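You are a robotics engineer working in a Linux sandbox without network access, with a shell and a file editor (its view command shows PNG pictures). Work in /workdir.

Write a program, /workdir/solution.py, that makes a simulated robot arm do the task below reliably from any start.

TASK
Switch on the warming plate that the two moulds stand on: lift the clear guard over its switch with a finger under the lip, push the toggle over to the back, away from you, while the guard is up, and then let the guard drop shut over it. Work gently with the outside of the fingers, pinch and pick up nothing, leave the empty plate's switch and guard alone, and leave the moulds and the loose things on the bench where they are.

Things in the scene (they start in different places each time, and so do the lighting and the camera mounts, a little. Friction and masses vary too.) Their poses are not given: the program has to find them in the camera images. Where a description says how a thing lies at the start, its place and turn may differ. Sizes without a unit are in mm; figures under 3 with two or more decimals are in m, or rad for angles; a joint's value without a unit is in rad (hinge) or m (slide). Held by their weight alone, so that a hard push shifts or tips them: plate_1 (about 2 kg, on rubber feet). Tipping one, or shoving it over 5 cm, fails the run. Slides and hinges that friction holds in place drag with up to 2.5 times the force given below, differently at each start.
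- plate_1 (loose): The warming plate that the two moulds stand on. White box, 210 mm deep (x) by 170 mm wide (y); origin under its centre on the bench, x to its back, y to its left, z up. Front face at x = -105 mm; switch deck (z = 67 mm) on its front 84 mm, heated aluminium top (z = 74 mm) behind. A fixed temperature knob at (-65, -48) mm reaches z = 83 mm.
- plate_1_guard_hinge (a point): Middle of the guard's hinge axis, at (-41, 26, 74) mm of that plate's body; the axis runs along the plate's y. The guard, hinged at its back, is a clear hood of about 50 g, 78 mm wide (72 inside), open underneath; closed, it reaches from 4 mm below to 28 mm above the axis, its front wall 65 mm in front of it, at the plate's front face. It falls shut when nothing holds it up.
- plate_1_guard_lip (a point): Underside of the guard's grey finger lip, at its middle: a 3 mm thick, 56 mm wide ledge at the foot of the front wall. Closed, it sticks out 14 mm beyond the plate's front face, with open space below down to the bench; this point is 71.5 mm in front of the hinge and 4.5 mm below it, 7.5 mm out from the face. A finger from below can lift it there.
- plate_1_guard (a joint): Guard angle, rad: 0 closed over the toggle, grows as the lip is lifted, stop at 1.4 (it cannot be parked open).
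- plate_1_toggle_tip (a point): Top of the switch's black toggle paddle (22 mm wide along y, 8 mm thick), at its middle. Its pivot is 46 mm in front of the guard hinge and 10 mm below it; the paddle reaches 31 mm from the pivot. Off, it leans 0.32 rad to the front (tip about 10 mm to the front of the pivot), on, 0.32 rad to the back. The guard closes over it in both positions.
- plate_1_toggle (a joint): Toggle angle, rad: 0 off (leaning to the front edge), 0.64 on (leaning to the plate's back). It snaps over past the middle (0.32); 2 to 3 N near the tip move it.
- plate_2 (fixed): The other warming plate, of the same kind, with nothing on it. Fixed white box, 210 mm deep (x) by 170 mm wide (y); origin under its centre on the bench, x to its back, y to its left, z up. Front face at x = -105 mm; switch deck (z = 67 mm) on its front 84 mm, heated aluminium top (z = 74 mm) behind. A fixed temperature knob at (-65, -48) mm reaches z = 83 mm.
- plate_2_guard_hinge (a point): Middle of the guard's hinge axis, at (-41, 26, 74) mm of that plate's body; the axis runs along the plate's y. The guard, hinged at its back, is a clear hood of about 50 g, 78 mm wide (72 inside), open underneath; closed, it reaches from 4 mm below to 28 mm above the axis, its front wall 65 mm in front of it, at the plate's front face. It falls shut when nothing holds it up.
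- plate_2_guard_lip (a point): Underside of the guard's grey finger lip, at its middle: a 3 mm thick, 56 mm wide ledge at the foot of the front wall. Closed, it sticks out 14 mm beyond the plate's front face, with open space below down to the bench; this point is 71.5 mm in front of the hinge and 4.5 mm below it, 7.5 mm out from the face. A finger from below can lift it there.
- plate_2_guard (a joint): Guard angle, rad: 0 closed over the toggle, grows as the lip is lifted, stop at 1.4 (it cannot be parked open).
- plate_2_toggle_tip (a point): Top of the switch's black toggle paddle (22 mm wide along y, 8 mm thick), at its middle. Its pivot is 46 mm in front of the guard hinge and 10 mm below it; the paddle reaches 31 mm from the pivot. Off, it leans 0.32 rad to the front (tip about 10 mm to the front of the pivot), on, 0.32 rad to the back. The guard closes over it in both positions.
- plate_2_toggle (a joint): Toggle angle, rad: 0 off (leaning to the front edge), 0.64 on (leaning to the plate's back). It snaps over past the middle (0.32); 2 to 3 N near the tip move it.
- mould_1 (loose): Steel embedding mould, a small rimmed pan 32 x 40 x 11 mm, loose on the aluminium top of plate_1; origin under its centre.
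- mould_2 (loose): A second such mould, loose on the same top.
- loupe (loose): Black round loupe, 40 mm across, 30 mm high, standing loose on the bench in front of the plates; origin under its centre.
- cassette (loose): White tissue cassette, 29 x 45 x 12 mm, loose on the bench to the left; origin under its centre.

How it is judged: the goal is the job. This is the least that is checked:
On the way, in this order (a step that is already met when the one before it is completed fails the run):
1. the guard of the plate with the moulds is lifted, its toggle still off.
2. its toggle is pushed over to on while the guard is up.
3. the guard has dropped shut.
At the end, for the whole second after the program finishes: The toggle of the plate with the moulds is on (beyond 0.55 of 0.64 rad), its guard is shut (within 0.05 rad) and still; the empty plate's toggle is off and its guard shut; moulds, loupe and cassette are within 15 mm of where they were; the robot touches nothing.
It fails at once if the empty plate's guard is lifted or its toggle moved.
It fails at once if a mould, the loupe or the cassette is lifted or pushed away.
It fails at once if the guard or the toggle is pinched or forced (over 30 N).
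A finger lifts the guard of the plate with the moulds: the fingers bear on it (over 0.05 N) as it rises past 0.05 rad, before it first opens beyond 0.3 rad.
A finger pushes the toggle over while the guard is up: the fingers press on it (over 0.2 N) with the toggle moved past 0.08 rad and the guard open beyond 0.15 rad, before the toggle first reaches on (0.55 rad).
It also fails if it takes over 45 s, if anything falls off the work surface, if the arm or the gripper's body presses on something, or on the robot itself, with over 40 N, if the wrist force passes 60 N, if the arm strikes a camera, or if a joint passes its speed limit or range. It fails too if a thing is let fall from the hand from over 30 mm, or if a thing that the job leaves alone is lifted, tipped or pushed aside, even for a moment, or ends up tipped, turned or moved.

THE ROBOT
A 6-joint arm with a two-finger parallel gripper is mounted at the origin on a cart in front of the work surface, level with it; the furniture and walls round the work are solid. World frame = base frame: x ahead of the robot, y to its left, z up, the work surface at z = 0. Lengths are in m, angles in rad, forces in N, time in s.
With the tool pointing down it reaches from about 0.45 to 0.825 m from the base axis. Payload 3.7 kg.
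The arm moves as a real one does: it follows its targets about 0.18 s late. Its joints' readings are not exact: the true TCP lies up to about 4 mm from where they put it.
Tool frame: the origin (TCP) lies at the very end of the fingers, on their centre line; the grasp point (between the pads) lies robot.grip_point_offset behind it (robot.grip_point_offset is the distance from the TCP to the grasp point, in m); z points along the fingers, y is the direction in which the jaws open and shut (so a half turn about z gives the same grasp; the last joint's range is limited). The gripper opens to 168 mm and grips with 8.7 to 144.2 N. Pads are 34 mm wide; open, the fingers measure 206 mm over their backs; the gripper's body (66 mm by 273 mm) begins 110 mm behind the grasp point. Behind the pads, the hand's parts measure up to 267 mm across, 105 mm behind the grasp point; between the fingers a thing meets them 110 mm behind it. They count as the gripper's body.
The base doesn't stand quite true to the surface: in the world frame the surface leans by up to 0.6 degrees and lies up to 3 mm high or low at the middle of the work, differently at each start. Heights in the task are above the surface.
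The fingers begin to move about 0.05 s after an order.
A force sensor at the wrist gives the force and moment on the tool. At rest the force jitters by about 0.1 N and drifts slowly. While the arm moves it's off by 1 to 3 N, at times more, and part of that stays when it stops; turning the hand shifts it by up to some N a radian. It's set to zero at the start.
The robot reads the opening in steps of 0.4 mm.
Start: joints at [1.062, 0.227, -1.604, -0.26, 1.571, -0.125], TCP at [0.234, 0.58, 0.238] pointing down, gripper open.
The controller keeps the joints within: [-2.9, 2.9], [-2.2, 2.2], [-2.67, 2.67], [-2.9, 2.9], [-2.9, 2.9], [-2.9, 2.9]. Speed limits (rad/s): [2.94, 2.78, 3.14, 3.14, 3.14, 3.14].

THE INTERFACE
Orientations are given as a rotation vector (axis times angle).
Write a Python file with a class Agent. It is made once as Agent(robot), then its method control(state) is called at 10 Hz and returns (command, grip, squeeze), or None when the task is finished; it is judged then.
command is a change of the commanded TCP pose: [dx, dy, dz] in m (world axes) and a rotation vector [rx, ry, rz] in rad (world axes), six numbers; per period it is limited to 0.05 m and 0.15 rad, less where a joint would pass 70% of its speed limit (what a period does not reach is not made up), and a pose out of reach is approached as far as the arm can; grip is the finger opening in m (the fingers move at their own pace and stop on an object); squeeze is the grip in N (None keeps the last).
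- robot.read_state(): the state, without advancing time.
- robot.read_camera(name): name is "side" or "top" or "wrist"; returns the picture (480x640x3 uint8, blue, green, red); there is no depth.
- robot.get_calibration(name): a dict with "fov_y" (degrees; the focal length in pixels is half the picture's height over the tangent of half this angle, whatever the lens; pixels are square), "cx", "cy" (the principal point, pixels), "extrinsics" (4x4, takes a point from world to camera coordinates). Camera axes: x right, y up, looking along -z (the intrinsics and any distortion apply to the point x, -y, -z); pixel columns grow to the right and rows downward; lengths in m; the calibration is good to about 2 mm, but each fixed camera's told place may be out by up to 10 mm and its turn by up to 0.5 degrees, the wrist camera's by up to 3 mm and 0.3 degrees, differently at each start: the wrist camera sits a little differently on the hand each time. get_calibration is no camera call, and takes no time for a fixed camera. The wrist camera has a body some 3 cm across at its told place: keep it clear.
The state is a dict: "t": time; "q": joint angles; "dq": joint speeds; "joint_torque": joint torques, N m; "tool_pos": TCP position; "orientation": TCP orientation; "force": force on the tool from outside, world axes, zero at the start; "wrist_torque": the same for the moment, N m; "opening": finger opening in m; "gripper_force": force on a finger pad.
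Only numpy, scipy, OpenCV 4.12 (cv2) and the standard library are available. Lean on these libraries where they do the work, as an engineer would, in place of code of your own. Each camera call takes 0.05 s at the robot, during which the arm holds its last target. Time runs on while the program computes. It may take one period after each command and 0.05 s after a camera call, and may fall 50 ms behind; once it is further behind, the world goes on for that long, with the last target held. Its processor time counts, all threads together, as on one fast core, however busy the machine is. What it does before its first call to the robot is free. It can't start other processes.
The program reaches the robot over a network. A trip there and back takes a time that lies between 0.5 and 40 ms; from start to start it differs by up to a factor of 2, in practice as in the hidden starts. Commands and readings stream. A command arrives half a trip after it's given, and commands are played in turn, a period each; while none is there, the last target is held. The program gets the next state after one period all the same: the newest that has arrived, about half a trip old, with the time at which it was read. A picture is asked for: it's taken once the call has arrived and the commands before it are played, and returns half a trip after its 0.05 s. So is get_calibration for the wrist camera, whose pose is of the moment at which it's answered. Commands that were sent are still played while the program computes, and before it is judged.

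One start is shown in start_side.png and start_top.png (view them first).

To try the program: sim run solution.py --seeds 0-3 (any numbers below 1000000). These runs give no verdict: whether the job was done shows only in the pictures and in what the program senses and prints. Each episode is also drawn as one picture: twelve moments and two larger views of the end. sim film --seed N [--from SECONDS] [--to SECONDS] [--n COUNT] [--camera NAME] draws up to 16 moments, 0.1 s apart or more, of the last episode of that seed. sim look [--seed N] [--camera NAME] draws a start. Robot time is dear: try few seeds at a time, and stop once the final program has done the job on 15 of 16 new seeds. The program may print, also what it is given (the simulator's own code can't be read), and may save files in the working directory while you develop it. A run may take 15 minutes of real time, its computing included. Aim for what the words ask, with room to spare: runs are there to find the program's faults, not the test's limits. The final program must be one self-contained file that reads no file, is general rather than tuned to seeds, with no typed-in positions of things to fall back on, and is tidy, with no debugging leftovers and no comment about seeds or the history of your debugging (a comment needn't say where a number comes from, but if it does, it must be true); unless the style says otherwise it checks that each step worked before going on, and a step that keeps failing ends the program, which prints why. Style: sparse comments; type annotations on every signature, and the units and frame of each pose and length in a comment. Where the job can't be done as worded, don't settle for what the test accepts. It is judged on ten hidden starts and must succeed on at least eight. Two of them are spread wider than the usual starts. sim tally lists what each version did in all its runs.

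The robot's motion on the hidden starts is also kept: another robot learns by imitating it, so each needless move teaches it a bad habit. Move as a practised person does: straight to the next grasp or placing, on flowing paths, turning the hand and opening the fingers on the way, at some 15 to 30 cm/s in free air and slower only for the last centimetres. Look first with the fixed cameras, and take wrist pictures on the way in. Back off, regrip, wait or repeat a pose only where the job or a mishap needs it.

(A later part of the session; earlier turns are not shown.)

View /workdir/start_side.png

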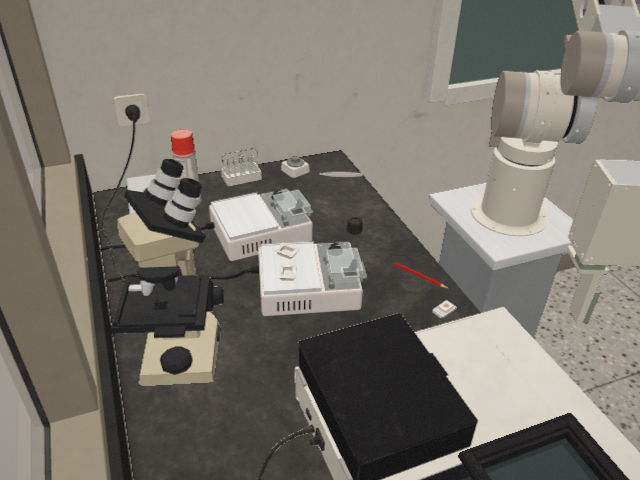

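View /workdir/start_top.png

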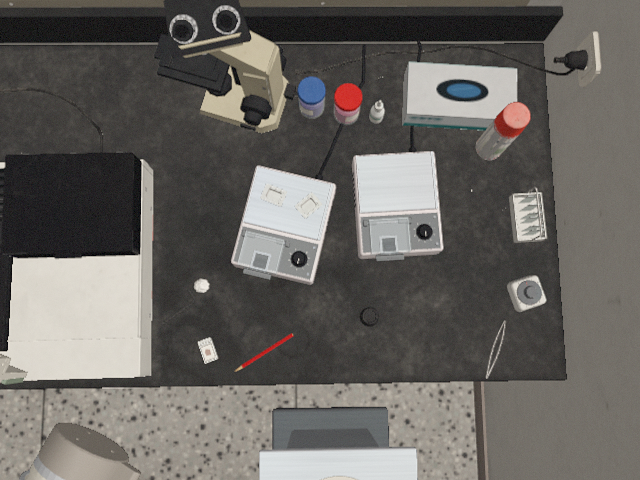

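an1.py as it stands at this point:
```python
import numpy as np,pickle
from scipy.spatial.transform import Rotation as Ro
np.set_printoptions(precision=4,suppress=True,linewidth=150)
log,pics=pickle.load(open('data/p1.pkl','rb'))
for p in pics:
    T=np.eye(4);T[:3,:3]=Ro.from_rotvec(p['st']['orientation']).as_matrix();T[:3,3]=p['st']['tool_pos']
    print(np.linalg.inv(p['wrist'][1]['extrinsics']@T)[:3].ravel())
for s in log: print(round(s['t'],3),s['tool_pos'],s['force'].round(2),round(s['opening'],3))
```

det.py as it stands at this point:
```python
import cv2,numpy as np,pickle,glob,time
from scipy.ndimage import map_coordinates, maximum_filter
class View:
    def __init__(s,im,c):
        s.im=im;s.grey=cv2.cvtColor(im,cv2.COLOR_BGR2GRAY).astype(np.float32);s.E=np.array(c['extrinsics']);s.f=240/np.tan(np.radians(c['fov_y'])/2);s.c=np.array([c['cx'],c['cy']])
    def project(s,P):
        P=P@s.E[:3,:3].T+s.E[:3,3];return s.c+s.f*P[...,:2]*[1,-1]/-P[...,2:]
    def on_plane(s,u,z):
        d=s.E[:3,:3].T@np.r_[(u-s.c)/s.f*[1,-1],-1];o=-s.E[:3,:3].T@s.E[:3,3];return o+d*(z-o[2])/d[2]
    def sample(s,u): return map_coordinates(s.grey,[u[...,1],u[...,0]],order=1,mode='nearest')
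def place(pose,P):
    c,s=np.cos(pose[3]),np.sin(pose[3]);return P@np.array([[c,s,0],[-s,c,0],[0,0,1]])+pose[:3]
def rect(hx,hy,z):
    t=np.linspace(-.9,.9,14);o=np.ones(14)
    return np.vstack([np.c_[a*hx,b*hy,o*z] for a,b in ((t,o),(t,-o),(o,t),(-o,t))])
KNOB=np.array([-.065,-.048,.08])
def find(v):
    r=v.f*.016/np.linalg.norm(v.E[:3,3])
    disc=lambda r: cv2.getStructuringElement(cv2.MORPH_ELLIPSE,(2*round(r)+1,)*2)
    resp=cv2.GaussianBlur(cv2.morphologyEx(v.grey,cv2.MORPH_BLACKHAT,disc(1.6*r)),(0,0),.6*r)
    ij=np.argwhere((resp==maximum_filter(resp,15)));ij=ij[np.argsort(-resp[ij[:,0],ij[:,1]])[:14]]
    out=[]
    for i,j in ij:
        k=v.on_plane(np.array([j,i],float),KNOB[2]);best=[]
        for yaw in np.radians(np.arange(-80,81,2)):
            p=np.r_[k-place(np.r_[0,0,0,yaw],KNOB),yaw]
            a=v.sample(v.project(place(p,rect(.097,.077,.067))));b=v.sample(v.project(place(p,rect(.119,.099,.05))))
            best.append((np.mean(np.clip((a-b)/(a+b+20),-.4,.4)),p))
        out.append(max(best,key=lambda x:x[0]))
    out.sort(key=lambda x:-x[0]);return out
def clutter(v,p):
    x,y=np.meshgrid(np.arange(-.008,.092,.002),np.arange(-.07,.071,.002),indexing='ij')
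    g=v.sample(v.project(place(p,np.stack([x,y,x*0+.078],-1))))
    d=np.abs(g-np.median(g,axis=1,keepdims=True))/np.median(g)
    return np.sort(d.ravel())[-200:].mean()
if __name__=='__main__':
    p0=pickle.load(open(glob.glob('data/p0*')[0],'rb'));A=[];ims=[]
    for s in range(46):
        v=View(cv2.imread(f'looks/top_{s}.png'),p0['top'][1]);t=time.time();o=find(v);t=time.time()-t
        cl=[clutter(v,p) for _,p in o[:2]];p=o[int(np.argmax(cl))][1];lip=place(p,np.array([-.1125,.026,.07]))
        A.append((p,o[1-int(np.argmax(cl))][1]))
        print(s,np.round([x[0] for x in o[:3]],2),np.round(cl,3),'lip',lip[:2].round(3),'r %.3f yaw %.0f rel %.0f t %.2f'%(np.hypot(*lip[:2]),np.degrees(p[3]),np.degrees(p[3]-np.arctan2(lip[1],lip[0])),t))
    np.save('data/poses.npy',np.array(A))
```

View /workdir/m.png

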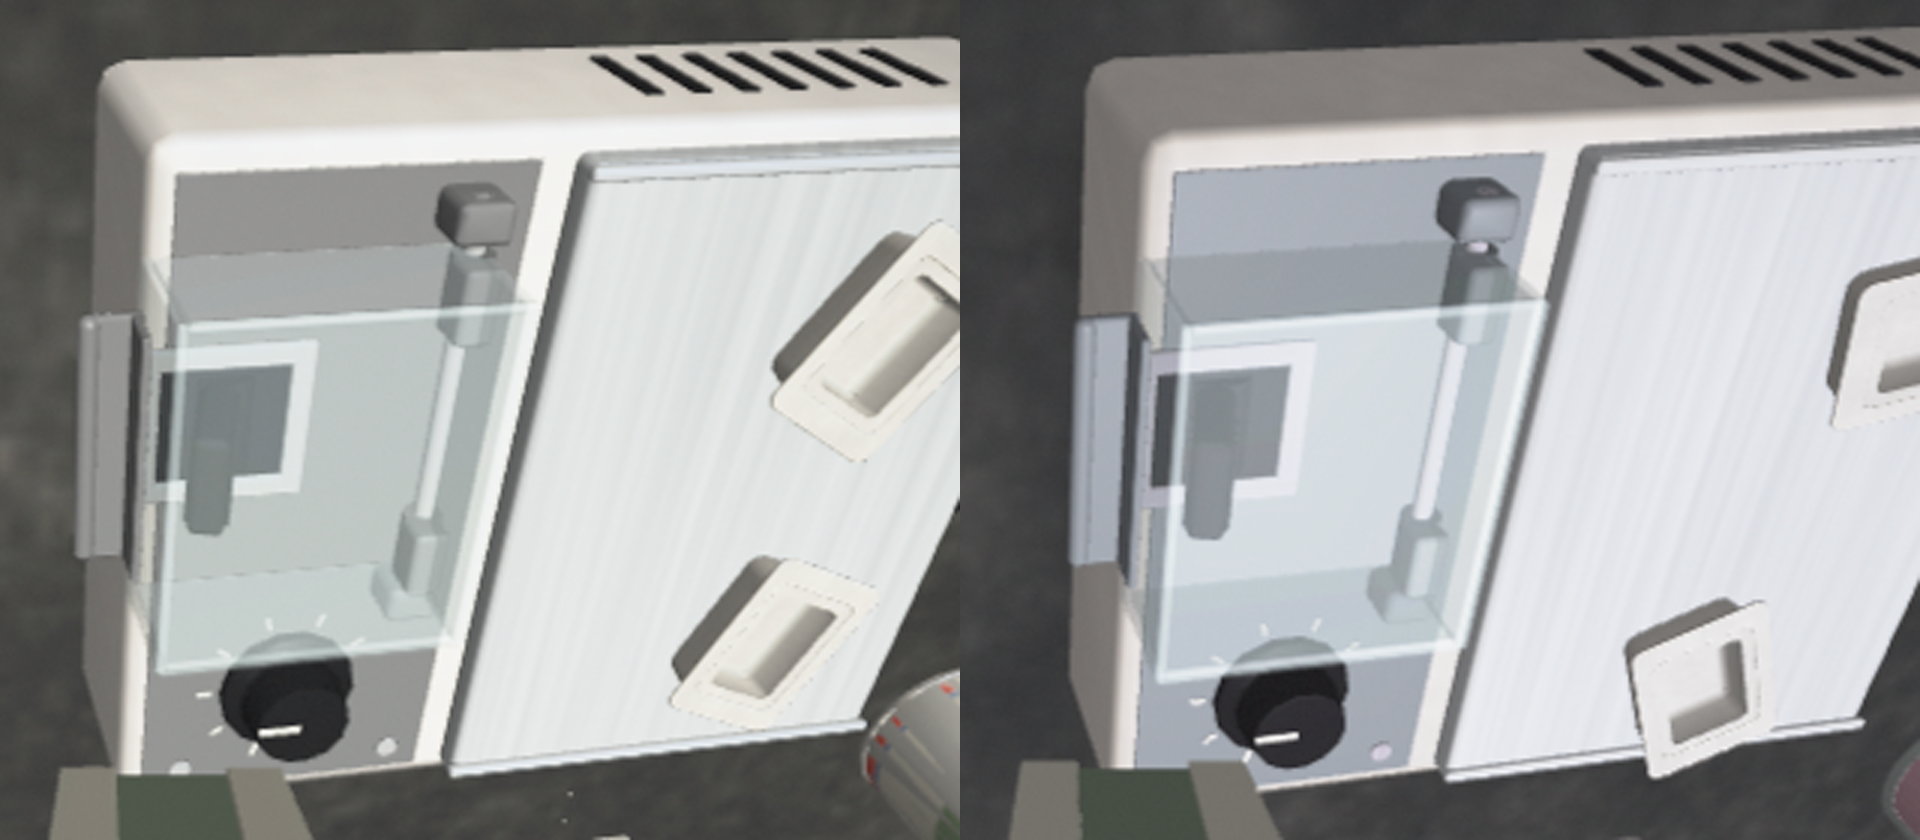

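```bash
cd /workdir; cat > rect.py <<'E'
import cv2,numpy as np,pickle,glob
from det import *
from scipy.optimize import least_squares
log,pics,pl=pickle.load(open(sorted(glob.glob('data/p2_*'))[0],'rb'))
v=View(*pics[5]['wrist'])
px=np.array([[82,317],[78,557],[303,722],[207,520]])/3+[280,20]-.33
P=np.array([[-.119,.054,.0725],[-.119,-.002,.0725],[-.065,-.048,.083],[-.0968,.017,.0934]])
r=least_squares(lambda p:np.r_[(v.project(place(p,P))-px).ravel(),p[2]*1000],pl);print(r.x-pl,r.fun);p=r.x
x,y=np.meshgrid(np.arange(.12,-.13,-.00025),np.arange(.1,-.1,-.00025),indexing='ij');o=[]
for i in (5,1):
    v=View(*pics[i]['wrist'])
    u=v.project(place(p,np.stack([x,y,x*0+.067],-1))).astype(np.float32)
    im=cv2.remap(v.im,u[...,0],u[...,1],cv2.INTER_CUBIC)
    for a in range(-120,121,20):
        cv2.putText(im,str(a),(0,(120-a)*4),0,.5,(0,0,255));cv2.putText(im,str(a),((100-a)*4,15),0,.5,(0,0,255))
        for b in range(-100,101,20): cv2.circle(im,((100-b)*4,(120-a)*4),2,(0,0,255),-1)
    o.append(im)
cv2.imwrite('m.png',np.hstack(o))
E
python3 rect.py
```

View /workdir/m.png

```text
[-0.00654122 -0.00450493 -0.00159597 -0.03058134] [-0.53040109 -2.33347004 -0.65098758  0.02242708  1.66157979  1.76974072
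 -0.07435691  1.47752808 -1.59597174]
```

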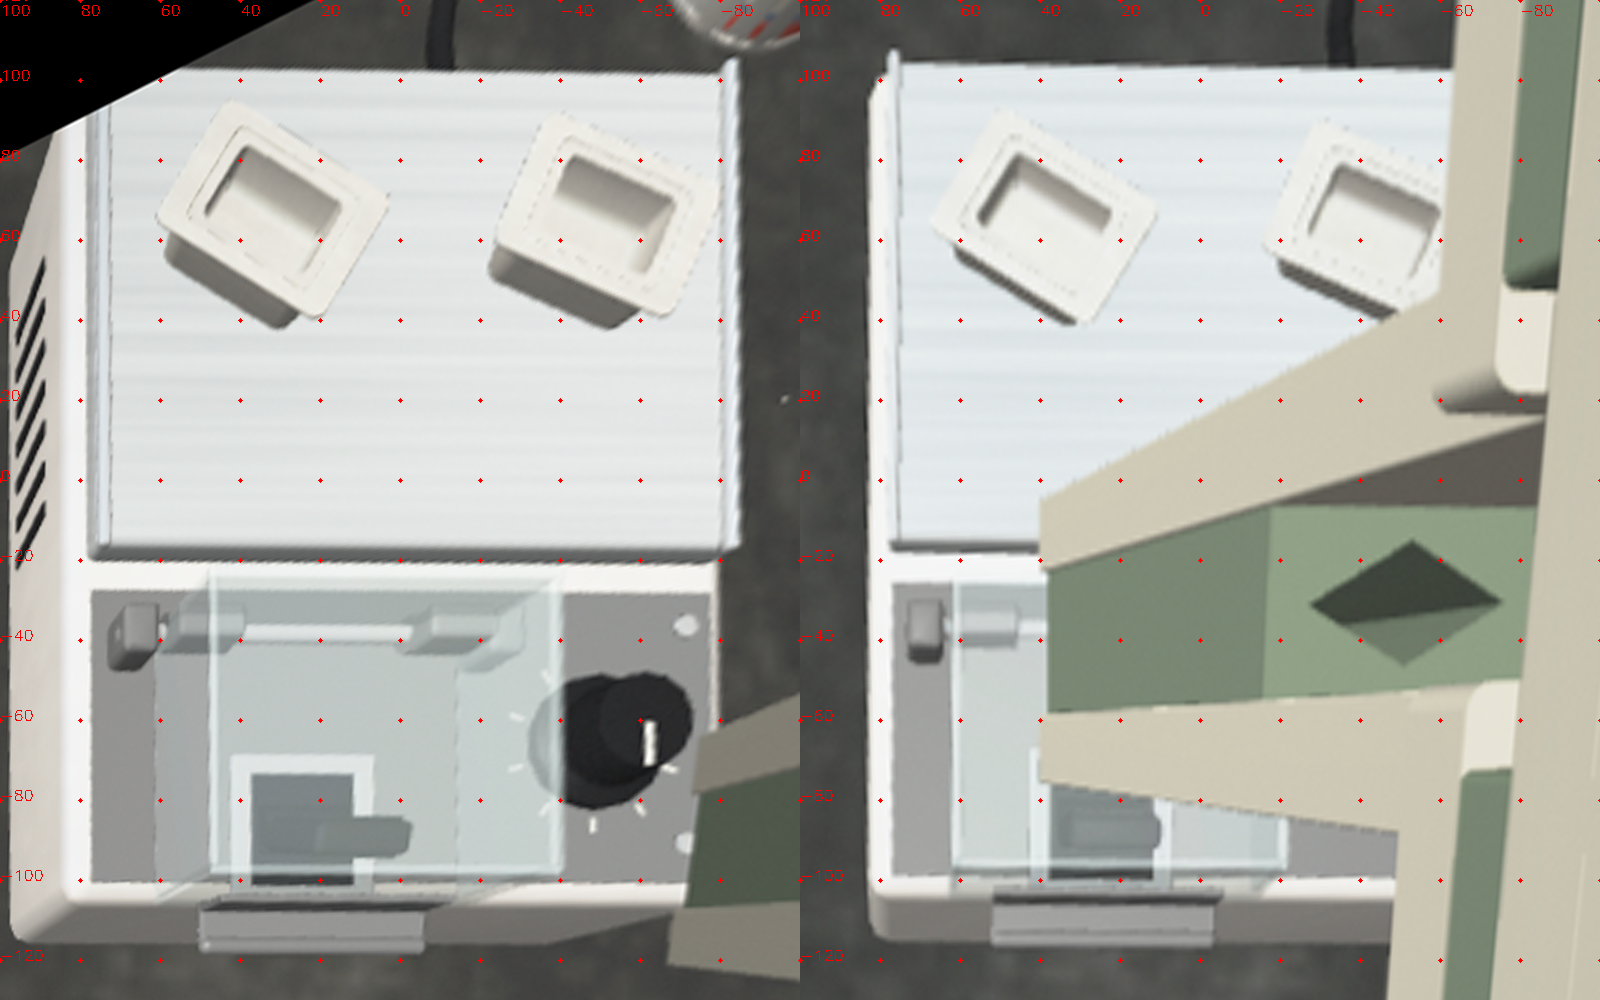

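```bash
cd /workdir; cat > solution.py <<'E'
"""Switch on the warming plate that carries the moulds.

The shut fingers lean towards the plate and work as a wedge: their leading corner goes under the guard's lip and
lifts it, pushes the toggle while the lip rests on the finger's back, and lowers the guard on the way out.

Lengths are in m, angles in rad, forces in N. A pose is a 4x4 matrix. Frames: world (the robot's base), plate (origin
under its centre, x to its back, y to its left, z up), tool (origin at the TCP, z along the fingers, y along the jaws).
"""
from collections.abc import Callable, Generator
from typing import Any, NamedTuple

import cv2
import numpy as np
from scipy.interpolate import BPoly, PchipInterpolator
from scipy.ndimage import gaussian_filter1d, map_coordinates, maximum_filter
from scipy.optimize import least_squares
from scipy.spatial.transform import Rotation

Array = np.ndarray
Command = tuple[Array, float, float]
Steps = Generator[Command, None, None]

PERIOD = 0.1  # s
X, Y, Z = np.eye(3)

# Plate frame, m.
HINGE = np.array([-0.041, 0.026, 0.074])
LIP_EDGE = np.array([-0.119, 0.026, 0.0695])  # lower front edge, guard shut
TOGGLE_PIVOT = np.array([-0.087, 0.026, 0.064])
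KNOB = np.array([-0.065, -0.048, 0.080])
CASE_LOW, CASE_HIGH, CASE_RADIUS = np.array([-0.105, -0.085, 0.004]), np.array([0.105, 0.085, 0.067]), 0.006
PANEL = (-0.0995, -0.0265, -0.078, 0.078, 0.0673)  # x range, y range, z
RECESS = (-0.101, -0.073, 0.013, 0.039, 0.068)  # x range, y range, z
SKIRT_RADIUS, SKIRT_Z = 0.016, 0.069

# Places of the fingers' leading corner, plate frame, m.
HOVER = np.array([-0.129, 0.026, 0.100])
PUSHED = np.array([-0.0875, 0.026, 0.0845])
HOOK_DEPTH = 0.0075  # how far the corner reaches in under the lip

# Arm links, m.
SHOULDER_Z, UPPER_ARM, FOREARM, WRIST_LINK, SIDE_OFFSET, TOOL_LENGTH = 0.3096, 0.3346, 0.3257, 0.2298, 0.078, 0.3136

# Tool frame, m: half size of the shut fingertips, and points on the hand's body and camera.
TIP_HALF_X, TIP_HALF_Y = 0.015, 0.0185
HAND_POINTS = np.array([[x, y, z] for x in (-0.033, 0.033) for y in np.linspace(-0.137, 0.137, 9)
                        for z in (-0.121, -0.19, -0.26)] + [[0.112, -0.012, -0.205], [0.112, -0.012, -0.235]])

CRUISE, ARRIVAL, ACCELERATION = 0.28, 0.09, 0.45  # m/s, m/s, m/s^2
FORCE_LIMIT = 13.0  # N
ATTEMPTS = 3


class Failure(Exception):
    """A step did not work."""


# ---------------------------------------------------------------- geometry

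def make_pose(position: Array, rotation: Array) -> Array:
    pose = np.zeros(rotation.shape[:-2] + (4, 4))
    pose[..., :3, :3], pose[..., :3, 3], pose[..., 3, 3] = rotation, position, 1.0
    return pose


def turn(rotvec: Array) -> Array:
    return Rotation.from_rotvec(rotvec).as_matrix()


def apply(pose: Array, points: Array) -> Array:
    return points @ pose[..., :3, :3].swapaxes(-1, -2) + (pose[:3, 3] if pose.ndim == 2 else pose[..., None, :3, 3])


def unit(vectors: Array) -> Array:
    return vectors / np.linalg.norm(vectors, axis=-1, keepdims=True)


def dot(a: Array, b: Array) -> Array:
    return (a * b).sum(-1)


def difference(start: Array, end: Array) -> Array:
    """Shift (m) and rotation vector (rad), in world axes, between world poses."""
    rotation = Rotation.from_matrix(end[..., :3, :3] @ start[..., :3, :3].swapaxes(-1, -2))
    return np.concatenate([end[..., :3, 3] - start[..., :3, 3], rotation.as_rotvec()], -1)


def moved(pose: Array, change: Array) -> Array:
    """The inverse of difference()."""
    return make_pose(pose[..., :3, 3] + change[..., :3], turn(change[..., 3:]) @ pose[..., :3, :3])


def swung(points: Array, pivot: Array, angle: float) -> Array:
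    """Plate-frame points (m) turned about the plate's y through a pivot, as the guard opens or the toggle goes on."""
    return (points - pivot) @ turn(angle * Y).T + pivot


def tool_pose(state: dict[str, Any]) -> Array:
    return make_pose(state["tool_pos"], turn(state["orientation"]))


# ---------------------------------------------------------------- pictures

class View:
    """A picture with its camera; world_to_camera is a pose in m."""

    def __init__(self, image: Array, calibration: dict[str, Any], world_to_camera: Array) -> None:
        self.grey = cv2.cvtColor(image, cv2.COLOR_BGR2GRAY).astype(np.float32)
        self.hidden = np.zeros(image.shape[:2], np.uint8)
        self.focal = image.shape[0] / 2 / np.tan(np.radians(calibration["fov_y"]) / 2)
        self.centre = np.array([calibration["cx"], calibration["cy"]])
        self.world_to_camera = world_to_camera
        self.eye = np.linalg.inv(world_to_camera)[:3, 3]  # world, m

    def project(self, pose: Array, points: Array) -> Array:
        """Pixels of points (m) given in the frame whose world pose is pose."""
        local = apply(self.world_to_camera @ pose, points)
        return self.centre + self.focal * local[..., :2] * [1, -1] / -local[..., 2:]

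    def at_height(self, pixel: Array, z: float) -> Array:
        """The world point (m) seen at a pixel, at world height z (m)."""
        ray = self.world_to_camera[:3, :3].T @ np.append((pixel - self.centre) / self.focal * [1, -1], -1)
        return self.eye + ray * (z - self.eye[2]) / ray[2]

    def sample(self, pixels: Array) -> Array:
        return map_coordinates(self.grey, [pixels[..., 1], pixels[..., 0]], order=1, mode="nearest")

    def shows(self, pixels: Array) -> Array:
        return map_coordinates(self.hidden, [pixels[..., 1], pixels[..., 0]], order=0, cval=1) == 0

    def hide_hand(self, tool: Array, opening: float) -> None:
        """Mask the fingers and the hand's body; tool is a world pose, opening is in m."""
        inner, outer = opening / 2 - 0.003, opening / 2 + 0.0225
        for half_x, ys, zs in ((0.019, (inner, outer), (0.001, -0.12)), (0.019, (-inner, -outer), (0.001, -0.12)),
                               (0.024, (-0.14, 0.14), (-0.112, -0.18)), (0.035, (-0.14, 0.14), (-0.118, -0.18))):
            corners = np.array([[x, y, z] for x in (-half_x, half_x) for y in ys for z in zs])
            cv2.fillConvexPoly(self.hidden, cv2.convexHull(self.project(tool, corners).astype(np.int32)), 1)


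class Edges(NamedTuple):
    """Points (m) on edges, each with the edge's direction and the direction of its brighter side."""
    points: Array
    along: Array
    bright: Array


def segment(start: Array, end: Array, bright: Array, spacing: float = 0.005) -> Edges:
    start, end = np.asarray(start, float), np.asarray(end, float)
    count = max(3, round(np.linalg.norm(end - start) / spacing))
    points = start + (np.arange(count)[:, None] + 0.5) / count * (end - start)
    return Edges(points, np.tile(unit(end - start), (count, 1)), np.tile(bright, (count, 1)))


def joined(parts: list[Edges]) -> Edges:
    return Edges(*(np.vstack(field) for field in zip(*parts)))


def dark_rectangle(x0: float, x1: float, y0: float, y1: float, z: float) -> list[Edges]:
    return [segment([x0, y0, z], [x0, y1, z], -X, 0.004), segment([x1, y0, z], [x1, y1, z], X, 0.004),
            segment([x0, y0, z], [x1, y0, z], -Y, 0.004), segment([x0, y1, z], [x1, y1, z], Y, 0.004)]


def case_outline(eye: Array) -> list[Edges]:
    """Silhouette of the plate's rounded case from eye (plate frame, m), except where the heated top covers it."""
    ends = {-1: CASE_LOW + CASE_RADIUS, 1: CASE_HIGH - CASE_RADIUS}
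    parts = []
    for axis, i, j in ((0, 1, 2), (1, 2, 0), (2, 0, 1)):
        for side_i, side_j in ((-1, -1), (-1, 1), (1, -1), (1, 1)):
            start = ends[-1].copy()
            start[i], start[j] = ends[side_i][i], ends[side_j][j]
            end = start.copy()
            end[axis] = ends[1][axis]
            sight = (eye - start) * (np.arange(3) != axis)
            graze = CASE_RADIUS / np.linalg.norm(sight)
            for hand in (-1, 1):
                outward = graze * unit(sight) + hand * np.sqrt(1 - graze ** 2) * np.cross(np.eye(3)[axis], unit(sight))
                if outward[i] * side_i > 0 and outward[j] * side_j > 0:
                    edge = segment(start + CASE_RADIUS * outward, end + CASE_RADIUS * outward, -outward)
                    clear = (edge.points[:, 2] < 0.055) | (edge.points[:, 0] < PANEL[1])
                    parts.append(Edges(*(field[clear] for field in edge)))
    return parts


def plate_edges(eye: Array) -> Edges:
    """The plate's edges as seen from eye; all in the plate frame, m."""
    angles = np.linspace(0, 2 * np.pi, 24, endpoint=False)
    radial = np.column_stack([np.cos(angles), np.sin(angles), np.zeros(24)])
    radial = radial[radial @ unit((eye - KNOB) * [1, 1, 0]) > -0.3]
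    skirt = Edges([*KNOB[:2], SKIRT_Z] + SKIRT_RADIUS * radial, np.cross(Z, radial), radial)
    return joined(case_outline(eye) + dark_rectangle(*PANEL) + dark_rectangle(*RECESS) + [skirt])


def edge_pixels(view: View, pose: Array, edges: Edges) -> tuple[Array, Array]:
    """The edge points' pixels, and unit normals in the picture that point to the brighter side."""
    pixels = view.project(pose, edges.points)
    normals = unit(view.project(pose, edges.points + 1e-4 * edges.along) - pixels)[:, ::-1] * [1, -1]
    side = np.sign(dot(view.project(pose, edges.points + 1e-4 * edges.bright) - pixels, normals))
    return pixels, normals * side[:, None]


def find_edges(view: View, pixels: Array, normals: Array, reach: int) -> tuple[Array, Array]:
    """Offset (pixels) to the strongest rise in brightness along each normal, and whether one was found."""
    offsets = np.arange(-reach - 2, reach + 2.1, 0.5)
    scan = pixels[:, None] + offsets[:, None] * normals[:, None]
    slope = gaussian_filter1d(view.sample(scan), 1.5, axis=1, order=1)
    best = 4 + slope[:, 4:-4].argmax(1)
    before, peak, after = (slope[np.arange(len(best)), best + k] for k in (-1, 0, 1))
    found = (peak > 1.5) & (peak >= before) & (peak >= after) & view.shows(scan).all(1)
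    return offsets[best] + 0.25 * (before - after) / np.minimum(before - 2 * peak + after, -1e-6), found


def fit_pose(view: View, prior: Array, model: Callable[[Array], Edges], pivot: Array, spread: Array,
             reaches: tuple[int, ...], first: Array | None = None) -> tuple[Array, int]:
    """Fit a model's world pose to a picture; also returns how many edge points agree with it.

    spread is the prior's uncertainty: shift (m) and turn (rad) about pivot (model frame, m), in the model's axes.
    """
    def pose_of(change: Array) -> Array:
        rotation = turn(change[3:] * spread[3:])
        return prior @ make_pose(change[:3] * spread[:3] + pivot - rotation @ pivot, rotation)

    change = np.zeros(6) if first is None else first / spread
    edges = model(apply(np.linalg.inv(pose_of(change)), view.eye))
    agreeing = 0
    for reach in reaches:
        pixels, normals = edge_pixels(view, pose_of(change), edges)
        offsets, found = find_edges(view, pixels, normals, reach)
        points, normals, goal = edges.points[found], normals[found], (dot(pixels, normals) + offsets)[found]

        def residuals(c: Array) -> Array:
            return np.append(dot(view.project(pose_of(c), points), normals) - goal, 0.5 * c)

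        fit = least_squares(residuals, change, loss="cauchy", f_scale=reach / 4, max_nfev=6, ftol=1e-3)
        change, agreeing = fit.x, int((np.abs(fit.fun[:-6]) < 1).sum())
    return pose_of(change), agreeing


def best_shift(view: View, plate: Array, span: float) -> Array:
    """The level shift of the plate (plate frame, m), within span (m), that best lays its edges on the picture's."""
    edges = plate_edges(apply(np.linalg.inv(plate), view.eye))
    _, normals = edge_pixels(view, plate, edges)
    steps = np.linspace(-span, span, 15)
    shifts = np.array([[x, y, 0] for x in steps for y in steps])
    pixels = view.project(plate, edges.points[::2] + shifts[:, None])
    gap = view.focal * span / 7 / np.linalg.norm(view.eye - apply(plate, HINGE)) * normals[::2]
    rise = np.clip(view.sample(pixels + gap) - view.sample(pixels - gap), -30, 30)
    return shifts[(rise * view.shows(pixels)).sum(1).argmax()]


def mould_contrast(view: View, plate: Array) -> float:
    """Strength of small marks on the heated top; it is brushed along y, so the filter runs that way."""
    grid = np.stack(np.meshgrid(np.arange(-0.008, 0.092, 0.002), np.arange(-0.07, 0.071, 0.002), 0.078,
                                indexing="ij"), -1).reshape(50, -1, 3)
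    top = view.sample(view.project(plate, grid))
    marks = cv2.morphologyEx(top, cv2.MORPH_BLACKHAT, np.ones((1, 11), np.uint8))
    return float(np.sort(marks.ravel())[-200:].mean() / np.median(top))


def find_plates(view: View) -> tuple[Array, Array]:
    """World poses of the plate with the moulds and of the empty one, from the top camera."""
    radius = view.focal * SKIRT_RADIUS / view.eye[2]  # pixels
    spots = cv2.morphologyEx(view.grey.astype(np.uint8), cv2.MORPH_BLACKHAT, np.ones((2 * round(1.4 * radius) + 1,) * 2))
    spots = cv2.GaussianBlur(spots.astype(np.float32), (0, 0), 0.6 * radius)
    rows, columns = np.nonzero(spots == maximum_filter(spots, 15))
    border = joined(dark_rectangle(CASE_LOW[0], CASE_HIGH[0], CASE_LOW[1], CASE_HIGH[1], 0.06))
    inside, outside = ((border.points + gap * border.bright)[::4] for gap in (-0.008, 0.014))
    yaws = turn(np.radians(np.arange(-80, 81, 2))[:, None] * Z)
    candidates = []
    for k in np.argsort(-spots[rows, columns])[:14]:
        poses = make_pose(view.at_height(np.array([columns[k], rows[k]]), KNOB[2]) - yaws @ KNOB, yaws)
        light, dark = view.sample(view.project(poses, inside)), view.sample(view.project(poses, outside))
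        scores = np.clip((light - dark) / (light + dark + 20), -0.4, 0.4).mean(1)
        candidates.append((scores.max(), poses[scores.argmax()]))
    candidates.sort(key=lambda candidate: -candidate[0])
    if candidates[1][0] < 0.22:
        raise Failure("the top camera does not show two warming plates")
    spread = np.array([0.005, 0.005, 1e-5, 1e-5, 1e-5, 0.05])
    plates = [fit_pose(view, pose, plate_edges, KNOB, spread, (3, 2))[0] for _, pose in candidates[:2]]
    empty, loaded = sorted(plates, key=lambda plate: mould_contrast(view, plate))
    if mould_contrast(view, loaded) < 1.3 * mould_contrast(view, empty):
        raise Failure("cannot tell which plate carries the moulds")
    return loaded, empty


# ---------------------------------------------------------------- planning

def forward(q: Array) -> Array:
    """World poses of the tool for rows of joint angles."""
    base = turn(q[:, :1] * Z)
    upper, fore, link = (base @ turn(pitch * Y) for pitch in np.hsplit(np.cumsum(q[:, 1:4] * [1, -1, 1], 1), 3))
    rotation = link @ turn(q[:, 4:5] * Z) @ turn(q[:, 5:] * -Y) @ np.column_stack([Z, -X, -Y])
    position = (SHOULDER_Z * Z + UPPER_ARM * upper[..., 2] + FOREARM * fore[..., 2] + SIDE_OFFSET * base[..., 1]
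                + WRIST_LINK * link[..., 2] + TOOL_LENGTH * rotation[..., 2])
    return make_pose(position, rotation)


def inverse(tool: Array) -> tuple[Array, Array, Array]:
    """Joint angles for world poses of the tool, and joint 4's distances (m) from the base axis and the shoulder."""
    x, y, z = (tool[..., :3, k] for k in range(3))
    wrist = tool[..., :3, 3] - TOOL_LENGTH * z
    q1 = np.arctan2(wrist[..., 1], wrist[..., 0]) - np.arcsin(SIDE_OFFSET / np.hypot(wrist[..., 0], wrist[..., 1]))
    ahead = np.stack([np.cos(q1), np.sin(q1), np.zeros_like(q1)], -1)
    left = np.cross(Z, ahead)
    link = unit(np.cross(z, left))
    joint = wrist - WRIST_LINK * link
    out, up = dot(joint, ahead), joint[..., 2] - SHOULDER_Z
    q3 = -np.arccos(np.clip((out ** 2 + up ** 2 - UPPER_ARM ** 2 - FOREARM ** 2) / (2 * UPPER_ARM * FOREARM), -1, 1))
    q2 = np.arctan2(out, up) + np.arctan2(FOREARM * np.sin(q3), UPPER_ARM + FOREARM * np.cos(q3))
    q4 = np.arctan2(dot(link, ahead), link[..., 2]) - q2 + q3
    q = np.stack([q1, q2, q3, q4, np.arccos(-dot(z, left)), np.arctan2(-dot(link, y), dot(link, x))], -1)
    return q, out, np.hypot(out, up)


class Posture(NamedTuple):
    """How the hand is held to the plate (rad). The fields may also be arrays of alternatives."""
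    lean: Array  # of the finger's back, from the vertical towards the robot
    slant: Array  # of the fingers to one side; the hand and its camera lie on that side
    side: Array  # +1 for the plate's left, -1 for its right

    def axes(self) -> tuple[Array, Array]:
        """Plate frame: the normal of the finger's back, and the direction down it."""
        rotation = turn(np.multiply.outer(self.lean, -Y))
        return rotation[..., 0], -rotation[..., 2]

    def tool(self, corner: Array) -> Array:
        """Tool poses in the plate frame that put the fingers' leading corner at corner (plate frame, m)."""
        normal, down = self.axes()
        slant, side = np.asarray(self.slant)[..., None], np.asarray(self.side)[..., None]
        z = np.cos(slant) * down - side * np.sin(slant) * Y
        x = np.cross(side * normal, z)
        position = corner - TIP_HALF_Y * normal - TIP_HALF_X * np.minimum(slant / 0.3, 1) * x
        return make_pose(position, np.stack([x, side * normal, z], -1))


def hook_corner(posture: Posture, gap: float) -> Array:
    """The corner's place (plate frame, m) below the lip, with the finger's back a gap (m) short of the lip's edge."""
    normal, down = posture.axes()
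    return LIP_EDGE - gap * normal + (HOOK_DEPTH + 0.0015) / down[..., :1] * down


def clearance(tool: Array, other: Array) -> Array:
    """Least room (m) left to the arm's limits and the surroundings; tool and other (the empty plate) are world poses."""
    q, from_base, from_shoulder = inverse(tool)
    hand = apply(tool, HAND_POINTS)
    x, y, z = np.moveaxis(hand, -1, 0)
    beside_other = (np.abs(apply(np.linalg.inv(other), hand)) - [0.125, 0.09, 0.105]).max(-1)
    # The free lane over the bench: above loose things, off the wall on the right and the two-tier machine on the left.
    lane = [z - 0.045, y + 0.44, np.maximum(0.345 - y, z - 0.115), np.maximum(np.maximum(0.345 - y, 0.5 - x), z - 0.175)]
    return np.min([from_base - 0.135, from_shoulder - 0.163, 0.1 * (2.8 - np.abs(q[..., [3, 5]]).max(-1)),
                   beside_other.min(-1), np.min(lane, (0, -1))], 0)


def choose_posture(plate: Array, other: Array, sides: tuple[int, ...]) -> Posture:
    """The posture with room all round that leans most, so that the lip slides easily, and slants least.

    A hand that leans straight back folds the wrist into the base; slanting it aside keeps the wrist out.
    """
    options = Posture(*(a.ravel() for a in np.meshgrid(np.radians(np.arange(14, 31, 2)),
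                                                       np.radians(np.arange(10, 51, 2)), sides)))
    tools = [plate @ options.tool(corner) for corner in (HOVER, hook_corner(options, 0.005))]
    room = np.min([clearance(tool, other) for tool in tools], 0)
    last_joint = np.abs(inverse(tools[0])[0][:, 5])
    best = np.argmin(0.15 * options.slant - options.lean + 0.01 * last_joint + 50 * np.maximum(0.005 - room, 0))
    if room[best] < -0.012:
        raise Failure("the arm cannot bring a finger under the lip")
    return Posture(*(field[best] for field in options))


def schedule(steps: Array, limits: Array, first: float, last: float) -> Array:
    """Progress (0 to 1) at each period along a path of the given step lengths (m) and speed limits (m/s)."""
    distance = np.append(0, np.cumsum(steps))
    speeds = np.minimum(limits, np.sqrt(np.minimum(first ** 2 + 2 * ACCELERATION * distance,
                                                   last ** 2 + 2 * ACCELERATION * (distance[-1] - distance))))
    times = np.append(0, np.cumsum(2 * steps / (speeds[1:] + speeds[:-1])))
    ticks = np.linspace(0, times[-1], int(np.ceil(times[-1] / PERIOD)) + 1)[1:]
    return np.interp(ticks, times, np.linspace(0, 1, len(times)))


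def transit(start: Array, goal: Array) -> Array:
    """World poses of the tool, one a period, on a swing of the joints from start that ends descending on goal."""
    q_start, q_goal, q_above = (inverse(pose)[0] for pose in (start, goal, moved(goal, np.array([0, 0, 0.01, 0, 0, 0]))))
    q_high = q_goal + 11 * (q_above - q_goal)
    q_high[2] = max(q_high[2], -2.62)
    curve = BPoly(np.array([q_start, 0.4 * q_start + 0.6 * q_high, q_high, q_goal])[:, None], [0, 1])
    poses = forward(curve(np.linspace(0, 1, 120)))
    change = difference(poses[:-1], poses[1:])
    steps = np.maximum(np.linalg.norm(change[:, :3], axis=1), 0.22 * np.linalg.norm(change[:, 3:], axis=1))
    return forward(curve(schedule(steps, np.full(120, CRUISE), 0.0, ARRIVAL)))


def stroke(waypoints: list[tuple[Array, float]]) -> Array:
    """Corner places, one a period, on a smooth line through (place, speed) pairs; plate frame, m and m/s."""
    places, speeds = (np.array(column) for column in zip(*waypoints))
    knots = np.append(0, np.cumsum(np.linalg.norm(np.diff(places, axis=0), axis=1)))
    curve, dense = PchipInterpolator(knots, places), np.linspace(0, knots[-1], 100)
    steps = np.linalg.norm(np.diff(curve(dense), axis=0), axis=1)
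    return curve(knots[-1] * schedule(steps, np.interp(dense, knots, speeds), speeds[0], speeds[-1]))


def lifting_corner(posture: Posture, angle: float) -> Array:
    """The corner's place (plate frame, m) that holds the guard at angle without the lip sliding on the finger."""
    return swung(LIP_EDGE, HINGE, angle) + hook_corner(posture, 0.0) - LIP_EDGE


# ---------------------------------------------------------------- the job

class Agent:
    def __init__(self, robot: Any) -> None:
        self.robot = robot
        self.steps = self.job()
        self.state: dict[str, Any] = {}
        self.target = np.eye(4)  # commanded tool pose, world

    def control(self, state: dict[str, Any]) -> Command | None:
        self.state = state
        try:
            return next(self.steps, None)
        except Failure as failure:
            print(f"Stopped: {failure}")
            return None

    def command(self, pose: Array) -> Command:
        change = difference(self.target, pose)
        self.target = pose
        return change, 0.0, 10.0

    def look(self) -> View:
        """A wrist picture, placed by the tool's pose at the time."""
        image = self.robot.read_camera("wrist")
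        state = self.robot.read_state()
        tool = tool_pose(state)
        view = View(image, self.wrist_lens, self.tool_to_camera @ np.linalg.inv(tool))
        view.hide_hand(tool, state["opening"])
        return view

    def locate(self, span: float) -> None:
        """Refine the plate's pose, now within span (m), with a wrist picture."""
        view = self.look()
        first = np.append(best_shift(view, self.plate, span), np.zeros(3))
        spread = np.array([span / 2, span / 2, 0.004, 0.005, 0.005, 0.015])
        self.plate, agreeing = fit_pose(view, self.plate, plate_edges, LIP_EDGE, spread, (6, 3, 2), first)
        print("agree", agreeing, apply(self.plate, LIP_EDGE).round(4))

    def follow(self, corners: Array) -> Steps:
        for corner in corners:
            yield self.command(self.plate @ self.posture.tool(corner))

    def job(self) -> Steps:
        self.target = tool_pose(self.state)
        self.wrist_lens = self.robot.get_calibration("wrist")
        self.tool_to_camera = self.wrist_lens["extrinsics"] @ self.target
        self.look()
        lens = self.robot.get_calibration("top")
        self.plate, self.other = find_plates(View(self.robot.read_camera("top"), lens, lens["extrinsics"]))
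        self.posture = choose_posture(self.plate, self.other, (1, -1))
        print(np.degrees(self.posture), apply(self.plate, LIP_EDGE).round(4))
        path = transit(self.target, self.plate @ self.posture.tool(HOVER))
        for pose in path[:-6]:
            yield self.command(pose)
        self.locate(0.025)
        self.posture = choose_posture(self.plate, self.other, (self.posture.side,))
        correction = difference(path[-1], self.plate @ self.posture.tool(HOVER))
        for pose, share in zip(path[-6:], np.sin(np.linspace(0, np.pi / 2, 7)[1:]) ** 2):
            yield self.command(moved(pose, share * correction))
        P = self.posture
        yield from self.follow(stroke([(HOVER, ARRIVAL), (LIP_EDGE + [-0.009, 0, 0.01], 0.06)]))
        self.locate(0.005)
        for _ in range(5):
            yield self.command(self.target)
        self.locate(0.005)
E
cat > dev_tail.py <<'E'


import pickle as _pk, time as _tm
_Base = Agent
class _Spy:
    def __init__(s, r, rec): s.r = r; s.rec = rec
    def __getattr__(s, k): return getattr(s.r, k)
    def read_camera(s, n):
        im = s.r.read_camera(n); s.rec['pics'].append(dict(name=n, im=im, before=s.rec['log'][-1][0], after=s.r.read_state(), k=len(s.rec['log'])-1)); return im
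    def get_calibration(s, n):
        c = s.r.get_calibration(n); s.rec['cal'][n] = c; return c
class Agent(_Base):
    def __init__(s, robot):
        s.rec = dict(log=[], pics=[], cal={}); _Base.__init__(s, _Spy(robot, s.rec))
    def control(s, st):
        e = [st, None, None, None]; s.rec['log'].append(e); t = _tm.process_time()
        c = _Base.control(s, st)
        e[1:] = s.target.copy(), getattr(s, 'plate', None), _tm.process_time() - t
        if c is None:
            s.rec.update(plate=getattr(s, 'plate', None), other=getattr(s, 'other', None), posture=tuple(getattr(s, 'posture', ())), t2c=s.tool_to_camera)
            f = f'/workdir/data/r_{_tm.time_ns()}.pkl'; _pk.dump(s.rec, open(f, 'wb')); print(f[-23:])
        return c
E
cat > off.py <<'E'
import pickle,glob,time,sys
from solution import *
np.set_printoptions(precision=3,suppress=True,linewidth=170)
log,pics=pickle.load(open('data/p1.pkl','rb'))
Q=np.array([s['q'] for s in log]);T=np.array([tool_pose(s) for s in log]);print(abs(forward(Q)-T).max(),abs(inverse(T)[0]-Q).max())
c=pickle.load(open(glob.glob('data/p0*')[0],'rb'))['top'][1];A=[]
for s in range(46):
    v=View(cv2.imread(f'looks/top_{s}.png'),c,c['extrinsics']);t=time.process_time();p,o=find_plates(v);t1=time.process_time();P=choose_posture(p,o,(1,-1));t2=time.process_time()
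    path=transit(T[0],p@P.tool(HOVER));t3=time.process_time();q=inverse(path)[0];d=difference(path[:-1],path[1:]);A.append((p,o))
    print(s,np.array([mould_contrast(v,p),mould_contrast(v,o)]),np.degrees(P[:2]),P[2],'n',len(path),'len %.2f/%.2f'%(np.linalg.norm(d[:,:3],axis=1).sum(),np.linalg.norm(path[-1,:3,3]-T[0,:3,3])),'rot %.2f'%np.linalg.norm(d[:,3:],axis=1).sum(),'clr %.3f'%clearance(path,o).min(),'dq %.2f'%abs(np.diff(q,axis=0)).max(),'z',path[[len(path)//2,-10,-7,-4],2,3],np.array([t1-t,t2-t1,t3-t2]))
np.save('data/poses4.npy',A)
E
python3 off.py
```

```text
0.0003563685947757522 0.0018405262309912906
0 [0.137 0.009] [30. 10.] 1 n 22 len 0.48/0.44 rot 0.61 clr 0.016 dq 0.11 z [0.194 0.189 0.172 0.136] [0.083 0.012 0.003]
1 [0.17  0.011] [30. 10.] -1 n 40 len 0.98/0.88 rot 2.08 clr 0.013 dq 0.05 z [0.204 0.179 0.162 0.131] [0.066 0.009 0.002]
2 [0.121 0.011] [30. 22.] -1 n 35 len 0.85/0.77 rot 2.63 clr 0.014 dq 0.09 z [0.227 0.199 0.176 0.138] [0.066 0.011 0.003]
3 [0.153 0.01 ] [30. 10.] 1 n 28 len 0.65/0.59 rot 0.62 clr 0.073 dq 0.10 z [0.191 0.178 0.164 0.134] [0.068 0.008 0.002]
4 [0.117 0.01 ] [30. 14.] -1 n 36 len 0.86/0.76 rot 2.30 clr 0.031 dq 0.08 z [0.234 0.205 0.179 0.136] [0.052 0.007 0.002]
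5 [0.131 0.011] [30. 20.] -1 n 37 len 0.90/0.80 rot 2.67 clr 0.011 dq 0.09 z [0.232 0.2   0.177 0.137] [0.057 0.008 0.002]
6 [0.115 0.014] [30. 26.] 1 n 29 len 0.65/0.56 rot 0.99 clr 0.006 dq 0.12 z [0.202 0.192 0.177 0.136] [0.068 0.013 0.004]
7 [0.131 0.012] [30. 10.] 1 n 35 len 0.83/0.75 rot 0.69 clr 0.051 dq 0.09 z [0.194 0.173 0.159 0.132] [0.092 0.012 0.003]
8 [0.096 0.012] [26. 40.] 1 n 23 len 0.50/0.47 rot 0.93 clr 0.012 dq 0.12 z [0.209 0.202 0.184 0.145] [0.088 0.012 0.003]
9 [0.136 0.012] [30. 22.] -1 n 35 len 0.82/0.75 rot 2.61 clr 0.006 dq 0.10 z [0.229 0.2   0.177 0.137] [0.09  0.011 0.003]
10 [0.127 0.009] [30. 10.] -1 n 36 len 0.87/0.77 rot 2.15 clr 0.062 dq 0.08 z [0.224 0.197 0.174 0.134] [0.083 0.01  0.003]
11 [0.138 0.009] [30. 10.] 1 n 28 len 0.64/0.57 rot 0.70 clr 0.019 dq 0.12 z [0.195 0.183 0.168 0.134] [0.077 0.01  0.003]
12 [0.123 0.009] [28. 36.] -1 n 31 len 0.72/0.66 rot 2.60 clr 0.017 dq 0.09 z [0.23  0.209 0.186 0.142] [0.076 0.01  0.003]
13 [0.105 0.011] [30. 28.] -1 n 34 len 0.81/0.74 rot 2.70 clr 0.014 dq 0.10 z [0.221 0.196 0.175 0.138] [0.089 0.012 0.003]
14 [0.123 0.01 ] [30. 10.] -1 n 38 len 0.91/0.81 rot 2.46 clr 0.022 dq 0.09 z [0.226 0.194 0.171 0.133] [0.09  0.011 0.003]
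15 [0.117 0.012] [30. 10.] -1 n 36 len 0.87/0.79 rot 2.05 clr 0.066 dq 0.07 z [0.212 0.188 0.17  0.134] [0.082 0.01  0.003]
16 [0.143 0.012] [30. 24.] -1 n 35 len 0.84/0.76 rot 2.60 clr 0.018 dq 0.09 z [0.232 0.204 0.18  0.138] [0.083 0.011 0.002]
17 [0.127 0.011] [30. 16.] 1 n 27 len 0.60/0.52 rot 0.88 clr 0.006 dq 0.13 z [0.207 0.197 0.179 0.135] [0.086 0.011 0.003]
18 [0.133 0.009] [30. 10.] -1 n 37 len 0.88/0.79 rot 2.51 clr 0.054 dq 0.08 z [0.206 0.18  0.163 0.132] [0.059 0.01  0.002]
19 [0.124 0.011] [30. 12.] 1 n 36 len 0.85/0.71 rot 0.81 clr 0.006 dq 0.11 z [0.207 0.191 0.174 0.133] [0.083 0.014 0.004]
20 [0.1   0.014] [30. 10.] 1 n 25 len 0.57/0.53 rot 0.59 clr 0.046 dq 0.12 z [0.197 0.185 0.169 0.135] [0.095 0.008 0.002]
21 [0.135 0.012] [30. 10.] -1 n 29 len 0.46/0.42 rot 2.92 clr 0.017 dq 0.11 z [0.182 0.167 0.157 0.134] [0.081 0.012 0.003]
22 [0.114 0.011] [30. 18.] 1 n 40 len 0.96/0.78 rot 0.90 clr 0.007 dq 0.10 z [0.204 0.188 0.173 0.134] [0.086 0.013 0.003]
23 [0.086 0.009] [30. 30.] -1 n 33 len 0.76/0.70 rot 2.60 clr 0.011 dq 0.09 z [0.229 0.204 0.18  0.139] [0.082 0.011 0.003]
24 [0.103 0.009] [30. 24.] 1 n 37 len 0.88/0.73 rot 0.93 clr 0.006 dq 0.10 z [0.203 0.189 0.174 0.135] [0.083 0.012 0.002]
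25 [0.116 0.016] [30. 10.] 1 n 23 len 0.50/0.47 rot 0.57 clr 0.040 dq 0.12 z [0.207 0.197 0.177 0.136] [0.093 0.013 0.003]
26 [0.102 0.014] [26. 38.] -1 n 27 len 0.57/0.53 rot 2.38 clr 0.013 dq 0.10 z [0.229 0.213 0.191 0.144] [0.08  0.008 0.003]
27 [0.138 0.037] [30. 10.] -1 n 28 len 0.65/0.56 rot 2.63 clr 0.015 dq 0.13 z [0.199 0.188 0.174 0.136] [0.082 0.012 0.002]
28 [0.148 0.01 ] [30. 10.] 1 n 24 len 0.53/0.50 rot 0.58 clr 0.035 dq 0.10 z [0.198 0.19  0.173 0.135] [0.089 0.012 0.003]
29 [0.106 0.011] [30. 10.] 1 n 28 len 0.64/0.58 rot 0.65 clr 0.047 dq 0.11 z [0.187 0.173 0.16  0.133] [0.081 0.013 0.003]
30 [0.123 0.03 ] [30. 14.] 1 n 26 len 0.57/0.52 rot 0.65 clr 0.005 dq 0.13 z [0.208 0.195 0.176 0.135] [0.073 0.012 0.003]
Traceback (most recent call last):
  File "/workdir/off.py", line 8, in <module>
    v=View(cv2.imread(f'looks/top_{s}.png'),c,c['extrinsics']);t=time.process_time();p,o=find_plates(v);t1=time.process_time();P=choose_posture(p,o,(1,-1));t2=time.process_time()
                                                                                         ~~~~~~~~~~~^^^
  File "/workdir/solution.py", line 276, in find_plates
    raise Failure("the top camera does not show two warming plates")
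solution.Failure: the top camera does not show two warming plates
```

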